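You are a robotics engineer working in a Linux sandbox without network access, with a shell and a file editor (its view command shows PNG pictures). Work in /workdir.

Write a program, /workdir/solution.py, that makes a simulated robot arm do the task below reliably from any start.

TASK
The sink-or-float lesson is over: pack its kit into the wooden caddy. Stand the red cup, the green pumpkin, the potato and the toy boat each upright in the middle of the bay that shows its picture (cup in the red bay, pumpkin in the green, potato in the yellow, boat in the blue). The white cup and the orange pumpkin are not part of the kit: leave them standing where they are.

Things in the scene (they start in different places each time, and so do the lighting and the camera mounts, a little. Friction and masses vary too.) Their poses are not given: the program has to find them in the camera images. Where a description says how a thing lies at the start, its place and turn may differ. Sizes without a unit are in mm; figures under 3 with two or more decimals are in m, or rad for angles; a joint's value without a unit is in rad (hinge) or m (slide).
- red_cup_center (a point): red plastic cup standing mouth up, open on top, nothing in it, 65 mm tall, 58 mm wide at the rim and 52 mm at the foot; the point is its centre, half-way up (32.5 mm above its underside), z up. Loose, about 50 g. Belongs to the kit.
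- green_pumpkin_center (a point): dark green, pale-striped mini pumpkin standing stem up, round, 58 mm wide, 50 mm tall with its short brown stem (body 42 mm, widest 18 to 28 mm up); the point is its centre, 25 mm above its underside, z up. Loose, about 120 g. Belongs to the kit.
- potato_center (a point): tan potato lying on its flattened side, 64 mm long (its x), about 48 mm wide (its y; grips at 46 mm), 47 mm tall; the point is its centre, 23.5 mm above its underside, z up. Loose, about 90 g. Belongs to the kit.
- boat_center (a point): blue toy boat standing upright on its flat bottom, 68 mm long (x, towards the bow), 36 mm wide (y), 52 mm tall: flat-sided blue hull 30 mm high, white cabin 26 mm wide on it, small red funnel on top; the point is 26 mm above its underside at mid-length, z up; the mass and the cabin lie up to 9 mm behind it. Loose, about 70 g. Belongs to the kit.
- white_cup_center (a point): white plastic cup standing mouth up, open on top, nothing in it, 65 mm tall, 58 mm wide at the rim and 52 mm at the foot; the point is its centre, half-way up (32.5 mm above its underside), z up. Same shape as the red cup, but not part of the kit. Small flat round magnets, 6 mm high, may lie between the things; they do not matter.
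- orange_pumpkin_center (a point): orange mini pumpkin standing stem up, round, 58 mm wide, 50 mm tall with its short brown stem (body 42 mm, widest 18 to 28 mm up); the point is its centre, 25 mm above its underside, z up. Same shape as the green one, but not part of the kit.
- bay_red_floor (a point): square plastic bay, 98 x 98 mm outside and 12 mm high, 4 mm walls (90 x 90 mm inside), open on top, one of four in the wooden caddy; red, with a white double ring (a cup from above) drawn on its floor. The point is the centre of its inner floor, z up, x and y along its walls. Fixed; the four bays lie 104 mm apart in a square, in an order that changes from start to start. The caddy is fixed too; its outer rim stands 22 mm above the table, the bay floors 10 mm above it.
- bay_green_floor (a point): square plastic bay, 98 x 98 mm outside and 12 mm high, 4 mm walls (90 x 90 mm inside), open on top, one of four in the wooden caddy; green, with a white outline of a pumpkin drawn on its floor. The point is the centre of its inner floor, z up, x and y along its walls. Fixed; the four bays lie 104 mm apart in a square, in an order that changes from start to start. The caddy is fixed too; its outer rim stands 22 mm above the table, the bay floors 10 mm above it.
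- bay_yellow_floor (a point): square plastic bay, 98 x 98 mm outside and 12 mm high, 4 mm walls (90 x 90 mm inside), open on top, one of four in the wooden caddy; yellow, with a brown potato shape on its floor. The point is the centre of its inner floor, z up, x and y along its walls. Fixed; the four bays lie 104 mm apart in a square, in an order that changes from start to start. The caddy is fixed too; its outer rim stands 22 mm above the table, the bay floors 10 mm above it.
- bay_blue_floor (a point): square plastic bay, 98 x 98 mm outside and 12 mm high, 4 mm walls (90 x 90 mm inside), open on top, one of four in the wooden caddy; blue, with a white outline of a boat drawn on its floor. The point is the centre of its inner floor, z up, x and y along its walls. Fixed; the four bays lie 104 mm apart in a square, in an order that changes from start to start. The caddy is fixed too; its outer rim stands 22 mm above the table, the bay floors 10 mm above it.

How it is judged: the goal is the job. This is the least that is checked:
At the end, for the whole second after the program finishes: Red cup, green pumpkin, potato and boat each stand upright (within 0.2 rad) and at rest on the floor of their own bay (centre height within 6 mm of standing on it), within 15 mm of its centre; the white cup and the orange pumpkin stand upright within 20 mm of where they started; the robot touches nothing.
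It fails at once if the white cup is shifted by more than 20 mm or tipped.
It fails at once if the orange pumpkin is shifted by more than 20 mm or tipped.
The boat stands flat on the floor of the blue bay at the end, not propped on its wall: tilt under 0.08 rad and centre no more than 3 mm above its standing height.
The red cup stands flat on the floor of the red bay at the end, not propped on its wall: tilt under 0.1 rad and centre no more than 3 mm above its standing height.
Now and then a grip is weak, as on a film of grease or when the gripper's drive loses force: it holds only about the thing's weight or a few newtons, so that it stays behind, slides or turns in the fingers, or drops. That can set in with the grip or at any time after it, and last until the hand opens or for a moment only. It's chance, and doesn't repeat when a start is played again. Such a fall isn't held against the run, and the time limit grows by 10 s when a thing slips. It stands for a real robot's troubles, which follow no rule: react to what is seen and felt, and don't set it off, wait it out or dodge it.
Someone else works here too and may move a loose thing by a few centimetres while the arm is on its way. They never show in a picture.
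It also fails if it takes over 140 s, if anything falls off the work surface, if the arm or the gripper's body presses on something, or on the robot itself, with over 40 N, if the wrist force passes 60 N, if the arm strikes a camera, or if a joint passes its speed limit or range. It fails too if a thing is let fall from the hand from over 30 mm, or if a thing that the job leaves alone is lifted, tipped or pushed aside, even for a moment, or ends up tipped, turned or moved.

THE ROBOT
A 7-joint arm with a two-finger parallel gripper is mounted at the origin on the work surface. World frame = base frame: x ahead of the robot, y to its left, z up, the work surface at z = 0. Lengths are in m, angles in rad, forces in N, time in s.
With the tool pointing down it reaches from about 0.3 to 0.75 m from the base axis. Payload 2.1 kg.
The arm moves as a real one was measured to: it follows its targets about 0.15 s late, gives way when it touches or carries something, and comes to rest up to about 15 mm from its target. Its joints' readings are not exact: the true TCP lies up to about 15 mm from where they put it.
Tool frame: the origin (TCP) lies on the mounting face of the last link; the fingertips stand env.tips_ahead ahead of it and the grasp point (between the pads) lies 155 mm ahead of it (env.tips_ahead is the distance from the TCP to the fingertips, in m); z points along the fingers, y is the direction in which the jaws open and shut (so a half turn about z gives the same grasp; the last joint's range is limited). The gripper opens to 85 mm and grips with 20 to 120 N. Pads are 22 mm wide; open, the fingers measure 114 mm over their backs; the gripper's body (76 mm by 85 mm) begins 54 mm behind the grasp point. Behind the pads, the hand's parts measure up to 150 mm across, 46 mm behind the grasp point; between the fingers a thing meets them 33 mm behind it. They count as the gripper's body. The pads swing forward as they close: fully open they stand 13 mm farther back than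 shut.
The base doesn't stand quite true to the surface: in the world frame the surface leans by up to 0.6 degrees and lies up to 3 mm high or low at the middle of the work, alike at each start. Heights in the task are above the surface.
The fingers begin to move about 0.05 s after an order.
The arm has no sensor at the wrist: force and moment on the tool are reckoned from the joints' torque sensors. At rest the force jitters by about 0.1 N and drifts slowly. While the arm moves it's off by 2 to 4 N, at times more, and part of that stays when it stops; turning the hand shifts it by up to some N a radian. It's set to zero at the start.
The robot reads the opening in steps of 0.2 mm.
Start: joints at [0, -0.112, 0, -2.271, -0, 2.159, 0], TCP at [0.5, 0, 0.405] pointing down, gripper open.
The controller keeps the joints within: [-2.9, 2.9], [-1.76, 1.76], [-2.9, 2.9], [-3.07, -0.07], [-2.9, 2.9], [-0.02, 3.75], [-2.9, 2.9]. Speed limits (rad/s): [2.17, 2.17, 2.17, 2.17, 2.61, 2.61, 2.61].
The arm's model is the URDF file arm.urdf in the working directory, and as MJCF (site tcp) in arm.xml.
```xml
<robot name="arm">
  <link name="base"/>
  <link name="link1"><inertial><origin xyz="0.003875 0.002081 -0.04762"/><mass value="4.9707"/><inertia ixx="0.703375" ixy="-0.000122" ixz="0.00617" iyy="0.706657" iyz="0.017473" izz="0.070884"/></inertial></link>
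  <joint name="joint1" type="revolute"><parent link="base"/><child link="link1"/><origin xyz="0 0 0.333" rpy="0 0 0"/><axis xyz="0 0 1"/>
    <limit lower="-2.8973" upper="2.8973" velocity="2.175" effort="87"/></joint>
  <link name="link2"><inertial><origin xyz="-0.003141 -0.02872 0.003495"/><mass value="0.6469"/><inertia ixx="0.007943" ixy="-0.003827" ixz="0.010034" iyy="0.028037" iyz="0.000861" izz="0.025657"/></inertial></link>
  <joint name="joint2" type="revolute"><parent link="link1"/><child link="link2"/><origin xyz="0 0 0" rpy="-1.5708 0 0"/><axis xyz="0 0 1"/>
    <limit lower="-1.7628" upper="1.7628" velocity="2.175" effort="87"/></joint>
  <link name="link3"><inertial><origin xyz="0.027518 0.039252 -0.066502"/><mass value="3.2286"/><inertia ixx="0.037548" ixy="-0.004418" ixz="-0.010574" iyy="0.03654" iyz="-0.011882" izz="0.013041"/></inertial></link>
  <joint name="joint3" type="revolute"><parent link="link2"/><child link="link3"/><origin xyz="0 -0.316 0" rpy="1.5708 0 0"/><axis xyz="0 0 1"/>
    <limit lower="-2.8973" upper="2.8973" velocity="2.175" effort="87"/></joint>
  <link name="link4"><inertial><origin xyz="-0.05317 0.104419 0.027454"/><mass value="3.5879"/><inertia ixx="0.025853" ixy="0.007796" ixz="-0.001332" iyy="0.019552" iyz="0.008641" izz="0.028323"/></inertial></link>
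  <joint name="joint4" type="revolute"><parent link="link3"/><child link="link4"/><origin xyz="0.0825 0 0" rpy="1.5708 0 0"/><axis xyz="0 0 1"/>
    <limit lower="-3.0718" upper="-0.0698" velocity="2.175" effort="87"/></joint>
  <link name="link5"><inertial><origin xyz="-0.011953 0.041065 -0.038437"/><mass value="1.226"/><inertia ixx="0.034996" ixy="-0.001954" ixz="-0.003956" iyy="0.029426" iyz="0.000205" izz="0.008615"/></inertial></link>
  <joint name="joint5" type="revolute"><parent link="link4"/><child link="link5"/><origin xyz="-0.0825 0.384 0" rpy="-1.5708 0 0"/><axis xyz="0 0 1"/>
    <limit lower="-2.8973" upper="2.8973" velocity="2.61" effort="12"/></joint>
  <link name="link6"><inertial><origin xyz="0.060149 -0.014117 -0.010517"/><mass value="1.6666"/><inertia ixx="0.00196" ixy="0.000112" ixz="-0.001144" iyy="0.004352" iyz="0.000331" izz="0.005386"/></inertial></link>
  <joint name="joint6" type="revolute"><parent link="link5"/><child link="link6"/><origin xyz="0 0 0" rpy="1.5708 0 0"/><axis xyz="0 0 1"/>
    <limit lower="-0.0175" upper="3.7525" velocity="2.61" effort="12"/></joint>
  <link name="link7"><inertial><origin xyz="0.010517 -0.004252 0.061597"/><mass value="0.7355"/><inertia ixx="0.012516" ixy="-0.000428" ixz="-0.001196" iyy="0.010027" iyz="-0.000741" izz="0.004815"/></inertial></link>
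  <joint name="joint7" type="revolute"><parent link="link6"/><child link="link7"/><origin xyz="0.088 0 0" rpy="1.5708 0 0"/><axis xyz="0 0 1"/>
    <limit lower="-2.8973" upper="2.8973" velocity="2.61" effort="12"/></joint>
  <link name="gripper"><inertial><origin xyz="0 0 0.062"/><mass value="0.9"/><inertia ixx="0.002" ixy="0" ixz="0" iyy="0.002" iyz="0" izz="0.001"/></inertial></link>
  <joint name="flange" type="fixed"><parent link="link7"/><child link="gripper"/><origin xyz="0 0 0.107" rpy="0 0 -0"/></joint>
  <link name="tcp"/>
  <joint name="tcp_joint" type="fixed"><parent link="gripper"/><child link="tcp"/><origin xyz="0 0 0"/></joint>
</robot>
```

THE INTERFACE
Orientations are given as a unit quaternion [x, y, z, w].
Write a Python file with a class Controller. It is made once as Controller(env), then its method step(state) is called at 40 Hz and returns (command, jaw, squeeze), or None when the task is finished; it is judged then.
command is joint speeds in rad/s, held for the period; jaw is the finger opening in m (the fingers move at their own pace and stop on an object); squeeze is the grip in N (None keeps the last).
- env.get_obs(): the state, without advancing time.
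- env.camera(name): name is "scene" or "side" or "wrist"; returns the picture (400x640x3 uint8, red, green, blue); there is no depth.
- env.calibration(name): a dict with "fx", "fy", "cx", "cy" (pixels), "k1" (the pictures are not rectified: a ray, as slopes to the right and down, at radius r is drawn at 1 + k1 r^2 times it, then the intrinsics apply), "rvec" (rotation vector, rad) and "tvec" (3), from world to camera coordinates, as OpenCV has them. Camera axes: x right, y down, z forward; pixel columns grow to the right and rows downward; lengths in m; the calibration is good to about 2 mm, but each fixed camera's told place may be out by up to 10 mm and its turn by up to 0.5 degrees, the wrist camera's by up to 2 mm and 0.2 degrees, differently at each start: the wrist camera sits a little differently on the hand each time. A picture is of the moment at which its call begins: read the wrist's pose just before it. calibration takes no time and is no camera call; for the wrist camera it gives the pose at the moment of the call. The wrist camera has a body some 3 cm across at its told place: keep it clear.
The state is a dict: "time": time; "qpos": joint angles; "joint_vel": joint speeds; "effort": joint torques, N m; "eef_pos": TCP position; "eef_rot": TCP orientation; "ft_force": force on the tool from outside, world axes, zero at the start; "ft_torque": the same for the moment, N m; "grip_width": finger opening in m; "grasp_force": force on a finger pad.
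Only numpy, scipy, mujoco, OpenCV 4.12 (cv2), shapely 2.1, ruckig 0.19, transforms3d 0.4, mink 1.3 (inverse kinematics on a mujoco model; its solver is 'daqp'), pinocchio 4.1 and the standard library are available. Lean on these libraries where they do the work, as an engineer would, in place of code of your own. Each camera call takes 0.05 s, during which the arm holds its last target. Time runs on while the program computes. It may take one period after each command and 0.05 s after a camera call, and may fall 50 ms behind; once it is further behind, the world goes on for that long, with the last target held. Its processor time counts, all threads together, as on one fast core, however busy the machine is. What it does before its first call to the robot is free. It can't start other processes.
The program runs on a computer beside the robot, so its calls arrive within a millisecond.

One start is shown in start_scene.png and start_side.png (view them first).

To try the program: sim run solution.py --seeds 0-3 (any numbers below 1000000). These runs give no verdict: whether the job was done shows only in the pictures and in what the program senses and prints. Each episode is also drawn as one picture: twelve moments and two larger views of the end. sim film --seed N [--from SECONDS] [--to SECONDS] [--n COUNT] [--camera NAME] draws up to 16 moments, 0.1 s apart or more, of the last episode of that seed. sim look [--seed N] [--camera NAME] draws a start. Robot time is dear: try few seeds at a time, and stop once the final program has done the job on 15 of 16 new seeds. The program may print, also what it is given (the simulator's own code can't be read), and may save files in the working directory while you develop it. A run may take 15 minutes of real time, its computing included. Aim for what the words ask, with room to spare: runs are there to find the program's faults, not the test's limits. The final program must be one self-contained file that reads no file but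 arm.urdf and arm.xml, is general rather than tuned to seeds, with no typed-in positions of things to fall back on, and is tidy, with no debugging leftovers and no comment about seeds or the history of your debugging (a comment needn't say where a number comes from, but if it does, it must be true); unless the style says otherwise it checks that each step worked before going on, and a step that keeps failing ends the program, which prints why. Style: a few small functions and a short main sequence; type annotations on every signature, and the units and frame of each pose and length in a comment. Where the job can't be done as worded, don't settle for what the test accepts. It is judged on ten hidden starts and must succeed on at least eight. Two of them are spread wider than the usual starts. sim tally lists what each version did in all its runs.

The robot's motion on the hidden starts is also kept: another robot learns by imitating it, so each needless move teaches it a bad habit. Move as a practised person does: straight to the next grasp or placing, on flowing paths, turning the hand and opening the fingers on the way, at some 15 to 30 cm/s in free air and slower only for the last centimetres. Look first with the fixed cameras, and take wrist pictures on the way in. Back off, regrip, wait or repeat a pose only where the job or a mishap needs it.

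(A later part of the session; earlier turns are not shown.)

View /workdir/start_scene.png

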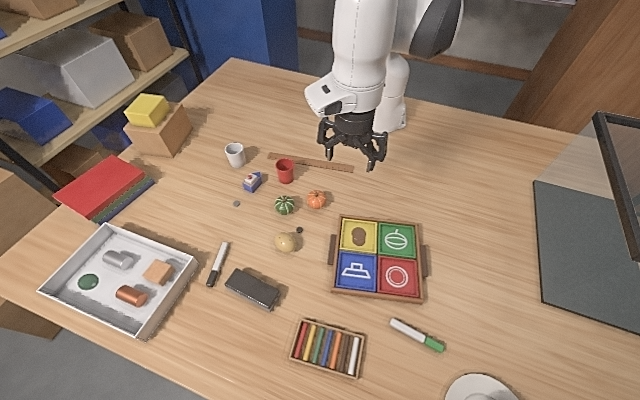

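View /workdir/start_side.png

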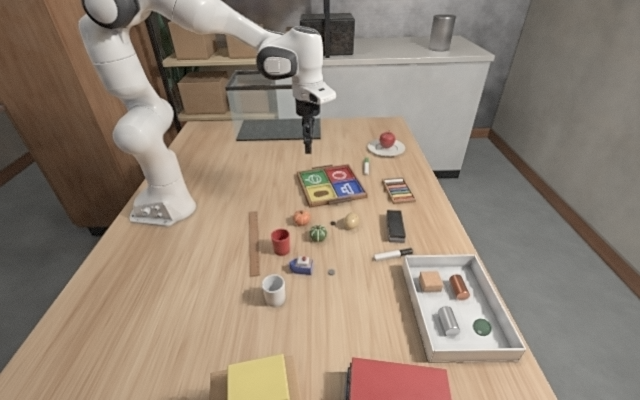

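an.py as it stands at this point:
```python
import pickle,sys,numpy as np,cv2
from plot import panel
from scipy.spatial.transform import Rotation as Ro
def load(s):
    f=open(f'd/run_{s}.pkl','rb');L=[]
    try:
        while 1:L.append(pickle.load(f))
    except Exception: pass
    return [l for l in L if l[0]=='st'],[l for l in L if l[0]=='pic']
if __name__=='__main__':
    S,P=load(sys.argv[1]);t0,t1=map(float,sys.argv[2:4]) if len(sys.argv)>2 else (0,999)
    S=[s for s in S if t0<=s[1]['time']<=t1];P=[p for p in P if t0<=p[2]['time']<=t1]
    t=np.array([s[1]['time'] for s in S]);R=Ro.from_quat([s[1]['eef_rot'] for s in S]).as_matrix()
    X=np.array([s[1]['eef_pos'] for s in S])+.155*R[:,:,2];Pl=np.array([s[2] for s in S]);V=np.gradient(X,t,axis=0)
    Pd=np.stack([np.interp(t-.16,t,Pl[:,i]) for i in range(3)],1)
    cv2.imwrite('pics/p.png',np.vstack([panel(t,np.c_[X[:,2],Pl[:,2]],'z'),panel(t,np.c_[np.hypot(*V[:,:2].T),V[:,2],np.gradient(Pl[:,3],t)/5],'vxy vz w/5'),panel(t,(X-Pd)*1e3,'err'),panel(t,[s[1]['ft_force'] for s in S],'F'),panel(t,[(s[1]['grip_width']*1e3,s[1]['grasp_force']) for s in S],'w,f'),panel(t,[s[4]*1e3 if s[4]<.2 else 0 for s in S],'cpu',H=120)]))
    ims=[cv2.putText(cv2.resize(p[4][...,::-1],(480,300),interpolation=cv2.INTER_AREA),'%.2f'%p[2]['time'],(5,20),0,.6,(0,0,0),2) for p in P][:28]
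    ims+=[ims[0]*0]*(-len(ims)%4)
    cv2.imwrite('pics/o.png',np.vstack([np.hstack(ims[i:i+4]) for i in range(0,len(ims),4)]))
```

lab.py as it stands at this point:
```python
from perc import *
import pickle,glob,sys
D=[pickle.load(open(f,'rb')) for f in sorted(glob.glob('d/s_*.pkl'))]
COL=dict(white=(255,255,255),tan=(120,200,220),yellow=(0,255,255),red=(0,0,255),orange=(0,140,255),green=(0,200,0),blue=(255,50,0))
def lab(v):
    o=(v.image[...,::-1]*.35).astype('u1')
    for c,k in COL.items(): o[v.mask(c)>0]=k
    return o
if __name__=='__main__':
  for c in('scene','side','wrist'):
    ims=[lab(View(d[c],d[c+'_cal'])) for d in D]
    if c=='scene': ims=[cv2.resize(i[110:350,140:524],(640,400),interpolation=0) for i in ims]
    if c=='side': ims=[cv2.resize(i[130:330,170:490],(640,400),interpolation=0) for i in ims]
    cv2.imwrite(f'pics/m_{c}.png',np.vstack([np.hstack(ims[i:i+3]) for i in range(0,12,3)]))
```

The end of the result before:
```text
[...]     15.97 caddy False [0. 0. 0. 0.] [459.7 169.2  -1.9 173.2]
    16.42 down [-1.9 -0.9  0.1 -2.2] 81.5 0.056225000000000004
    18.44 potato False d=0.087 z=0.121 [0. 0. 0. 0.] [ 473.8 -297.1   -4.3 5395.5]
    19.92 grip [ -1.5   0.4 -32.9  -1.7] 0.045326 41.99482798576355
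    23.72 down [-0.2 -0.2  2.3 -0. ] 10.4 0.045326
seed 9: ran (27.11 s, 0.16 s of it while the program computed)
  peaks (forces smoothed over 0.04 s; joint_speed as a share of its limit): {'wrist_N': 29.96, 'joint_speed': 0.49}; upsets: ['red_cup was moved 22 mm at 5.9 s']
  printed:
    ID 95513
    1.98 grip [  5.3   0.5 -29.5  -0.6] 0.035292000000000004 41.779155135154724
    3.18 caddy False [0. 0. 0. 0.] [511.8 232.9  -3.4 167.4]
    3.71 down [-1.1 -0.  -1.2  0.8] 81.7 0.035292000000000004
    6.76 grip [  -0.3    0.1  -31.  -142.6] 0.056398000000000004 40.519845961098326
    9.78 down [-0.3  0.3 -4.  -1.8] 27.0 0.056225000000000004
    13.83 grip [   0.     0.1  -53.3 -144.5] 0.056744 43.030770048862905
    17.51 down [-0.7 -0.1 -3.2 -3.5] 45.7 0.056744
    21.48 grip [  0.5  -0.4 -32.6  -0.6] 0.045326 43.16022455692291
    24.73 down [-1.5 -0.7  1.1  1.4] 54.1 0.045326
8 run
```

```bash
cd /workdir; python an.py 5; cp pics/p.png pics/p1.png; python an.py 4
```

View /workdir/pics/p1.png

View /workdir/pics/p.png

View /workdir/pics/o.png

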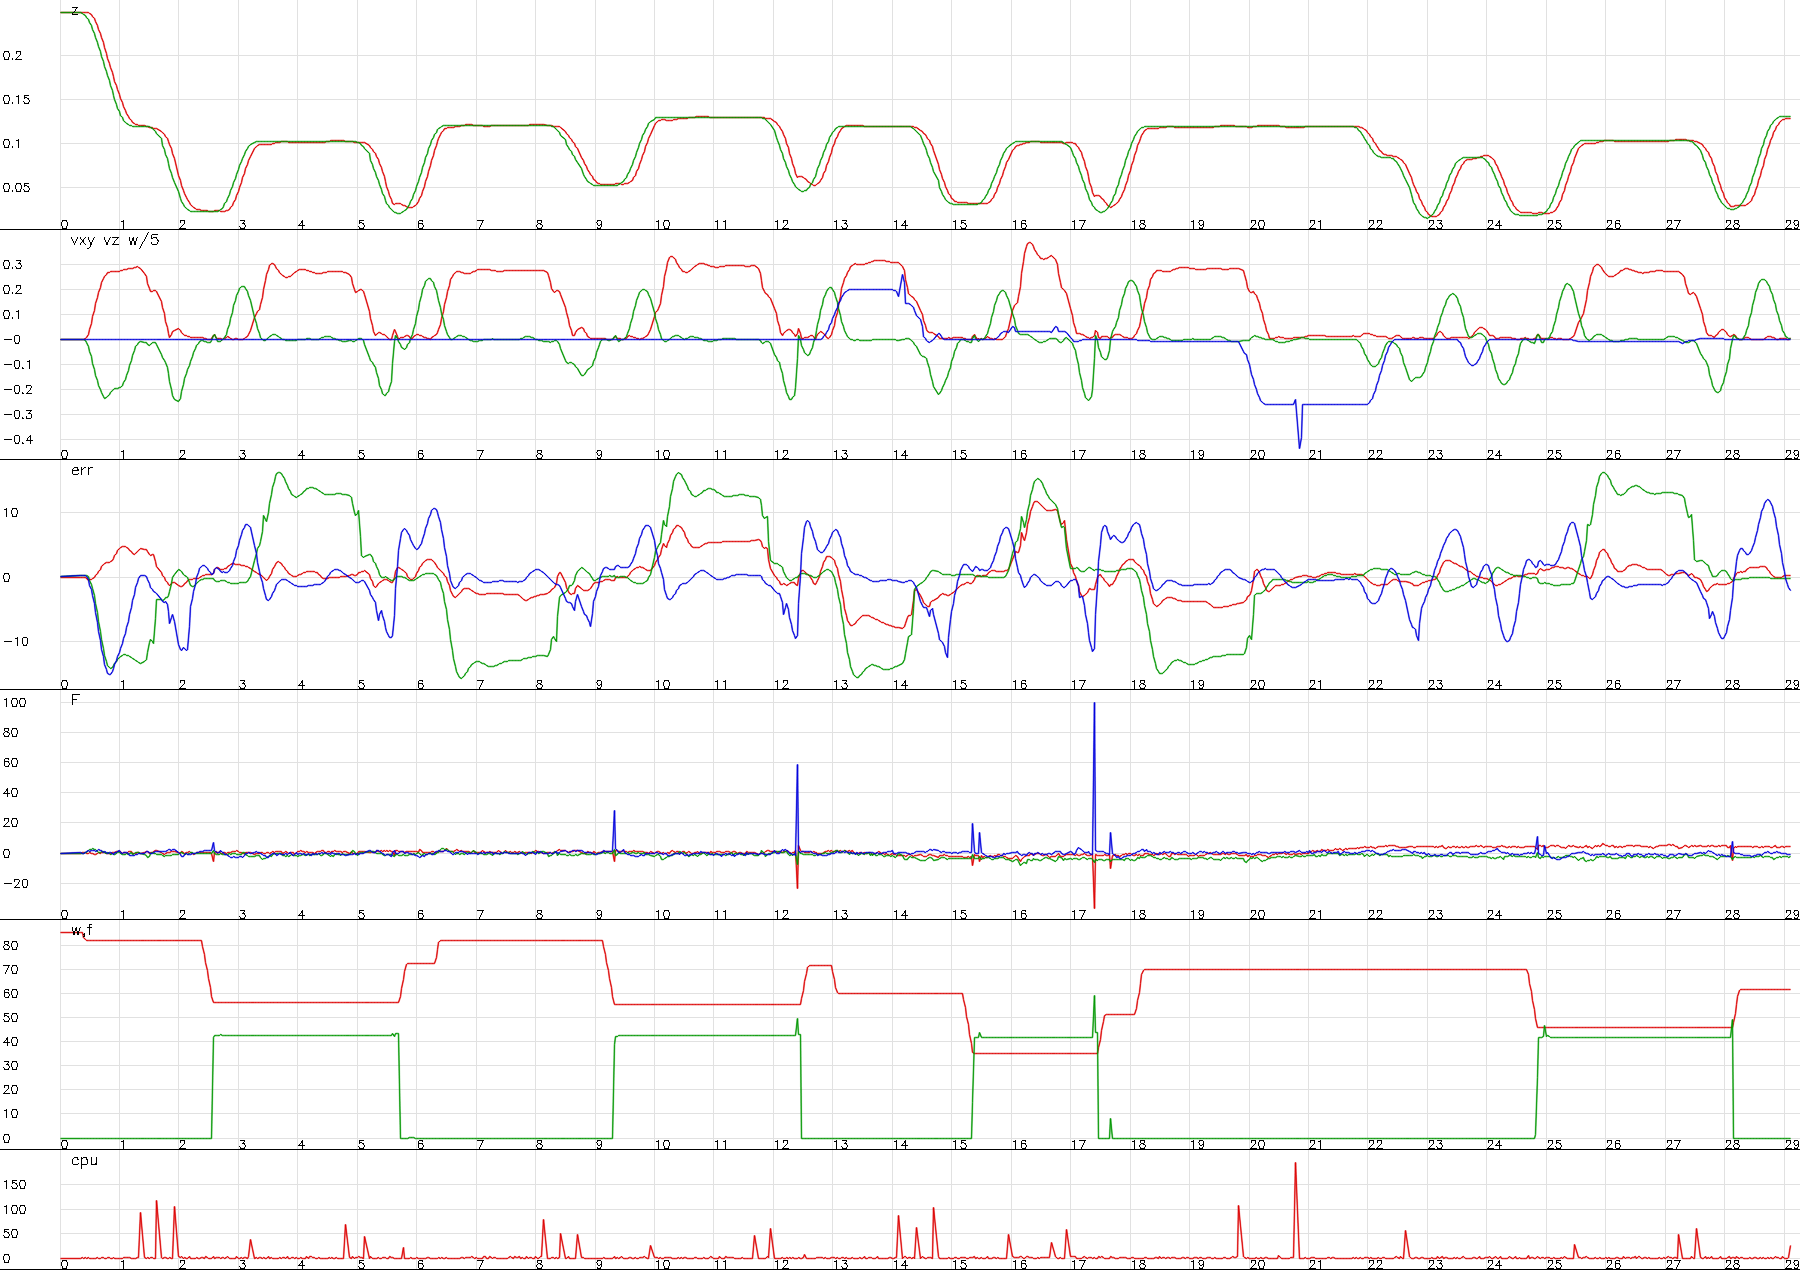

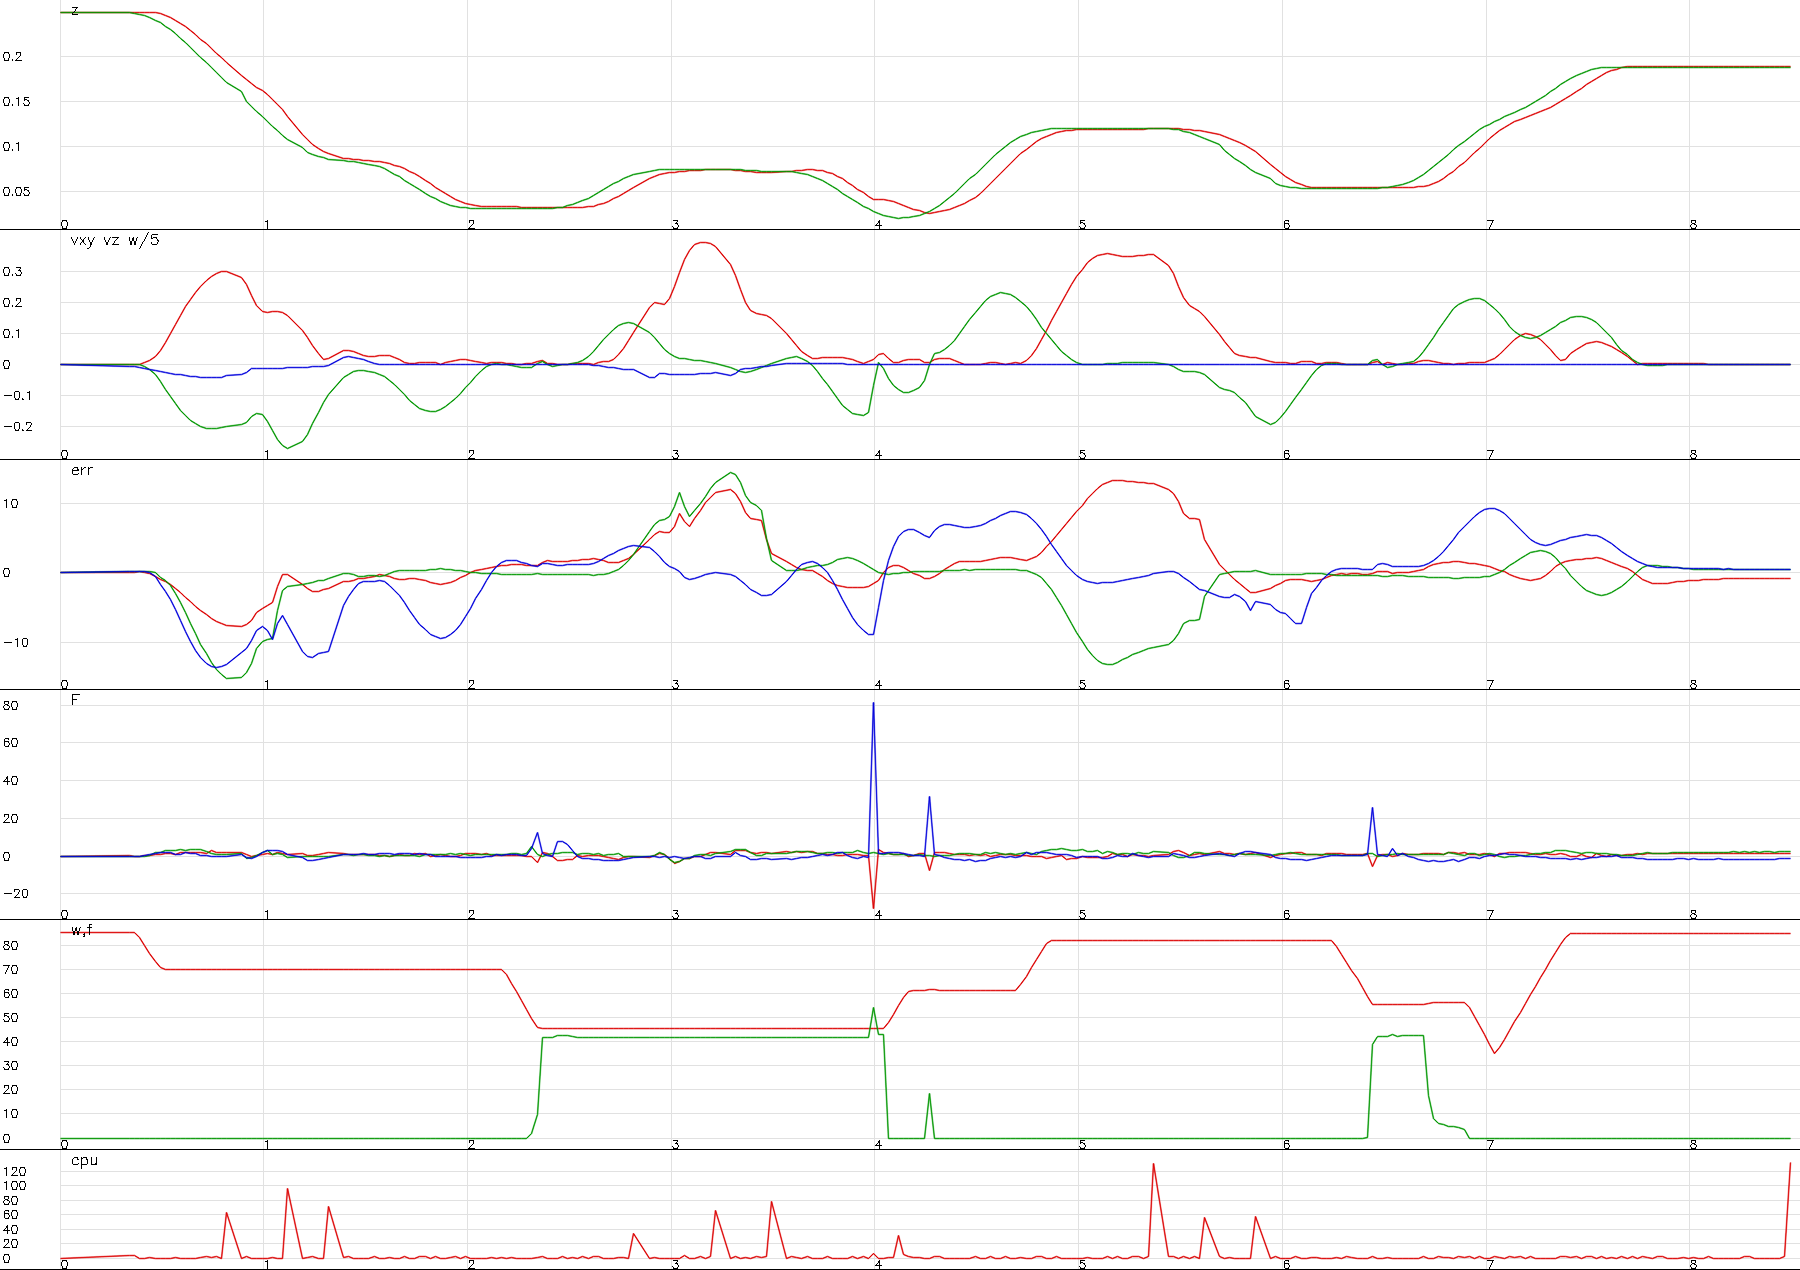

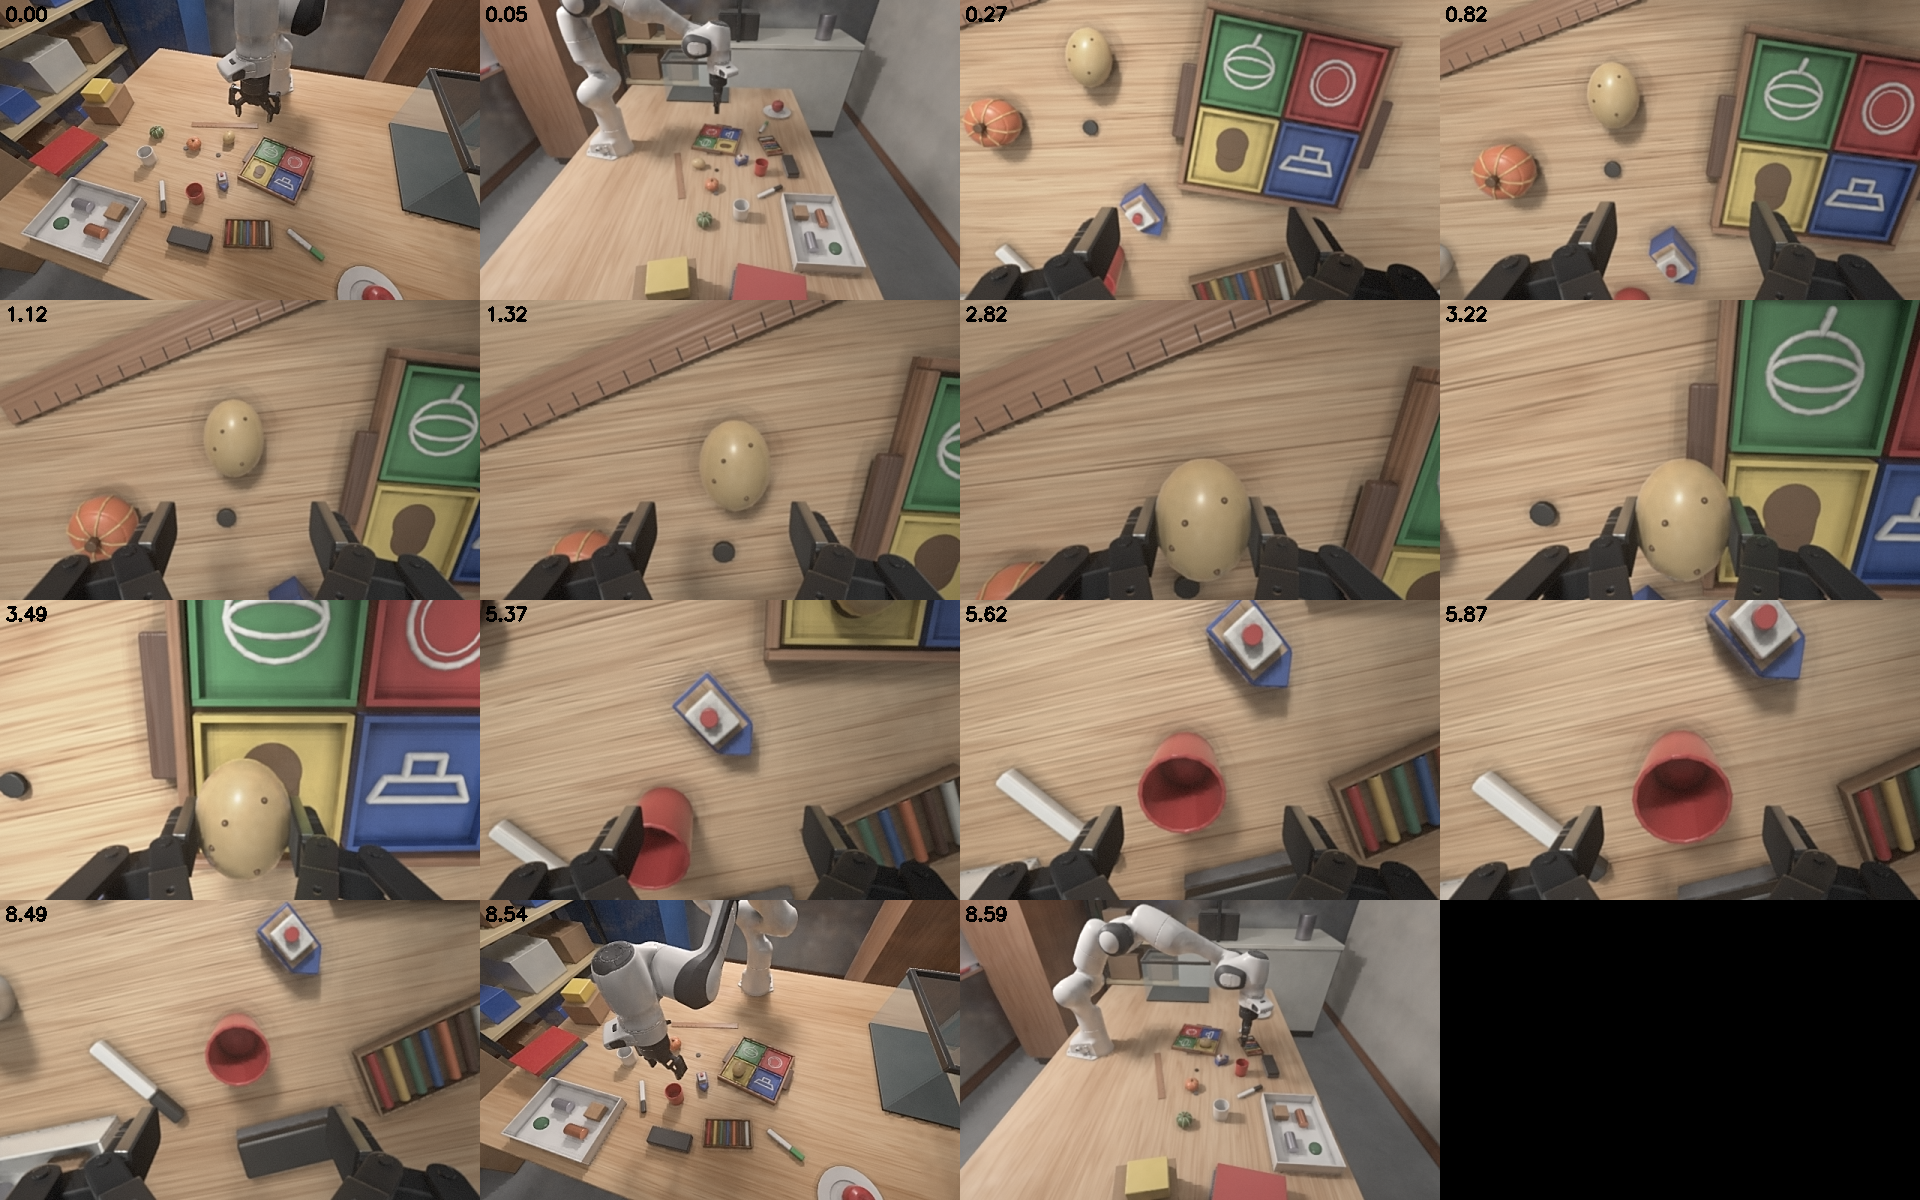

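```bash
cd /workdir; grep -A45 'seed 5' out.txt | grep -e potato -e boat| head -8; grep -e 'potato True' out.txt | awk 'NR%3==0'; python an.py 5 13 29; python - <<'E'
from an import *
from lab import lab
import lab as L,p1
S,P=load(5);ims=[]
for p in P:
    if 19<p[2]['time']<26: v=p1.View(p[4],p[3]);v.image=p[4];ims.append(np.vstack([lab(v),cv2.cvtColor((100+v.sallow*700).clip(0,255).astype('u1'),8)]))
cv2.imwrite('pics/z.png',np.hstack(ims[:3]))
E
```

View /workdir/pics/o.png

View /workdir/pics/z.png

```text
    14.10 boat True d=0.085 z=0.119 [-4.   1.3  5.9 89. ] [ 493.5 -130.4    0.9 1312.2]
    14.40 boat True d=0.018 z=0.118 [-2.1  0.8  0.2 -8. ] [ 491.4 -129.7    1.1 1304.2]
    14.70 boat True d=0.001 z=0.092 [-0.4  0.9 -0.1  9.2] [ 491.  -128.8    1.  1313.4]
    19.82 potato True d=0.089 z=0.120 [-13.6  12.4  -4.4 118.5] [ 502.3 -408.9   -9.8 4686.7]
    20.77 potato True d=0.020 z=0.118 [  4.    7.6  -6.5 192.5] [ 506.3 -401.3  -16.2 4879.2]
    22.62 potato True d=0.001 z=0.077 [  -2.4  -12.4    4.3 -153.6] [ 503.9 -413.6  -11.9 4725.6]
    17.13 potato True d=0.006 z=0.086 [-1.5  4.7 -3.1 -1.1] [ 708.5 -157.6  -12.1 1257. ]
    18.37 potato True d=0.002 z=0.085 [  -0.7    4.1   -1.1 3047.9] [ 439.6   -4.1  -10.5 4404.4]
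    1.32 potato True d=0.009 z=0.092 [-0.9  1.5  1.7 17.9] [ 419.2 -122.3   -0.3  -86.3]
    22.62 potato True d=0.001 z=0.077 [  -2.4  -12.4    4.3 -153.6] [ 503.9 -413.6  -11.9 4725.6]
    20.36 potato True d=0.003 z=0.092 [ -1.    1.9  -0.1 -33. ] [ 574.2 -429.     0.  1502.9]
    18.77 potato True d=0.016 z=0.120 [-5.8 -3.6  3.  58. ] [ 467.9 -300.7   -1.3 5453.5]
    20.58 potato True d=0.019 z=0.116 [ -4.7   2.4   1.1 -12.7] [ 576.6 -353.9    1.5  827.9]
```

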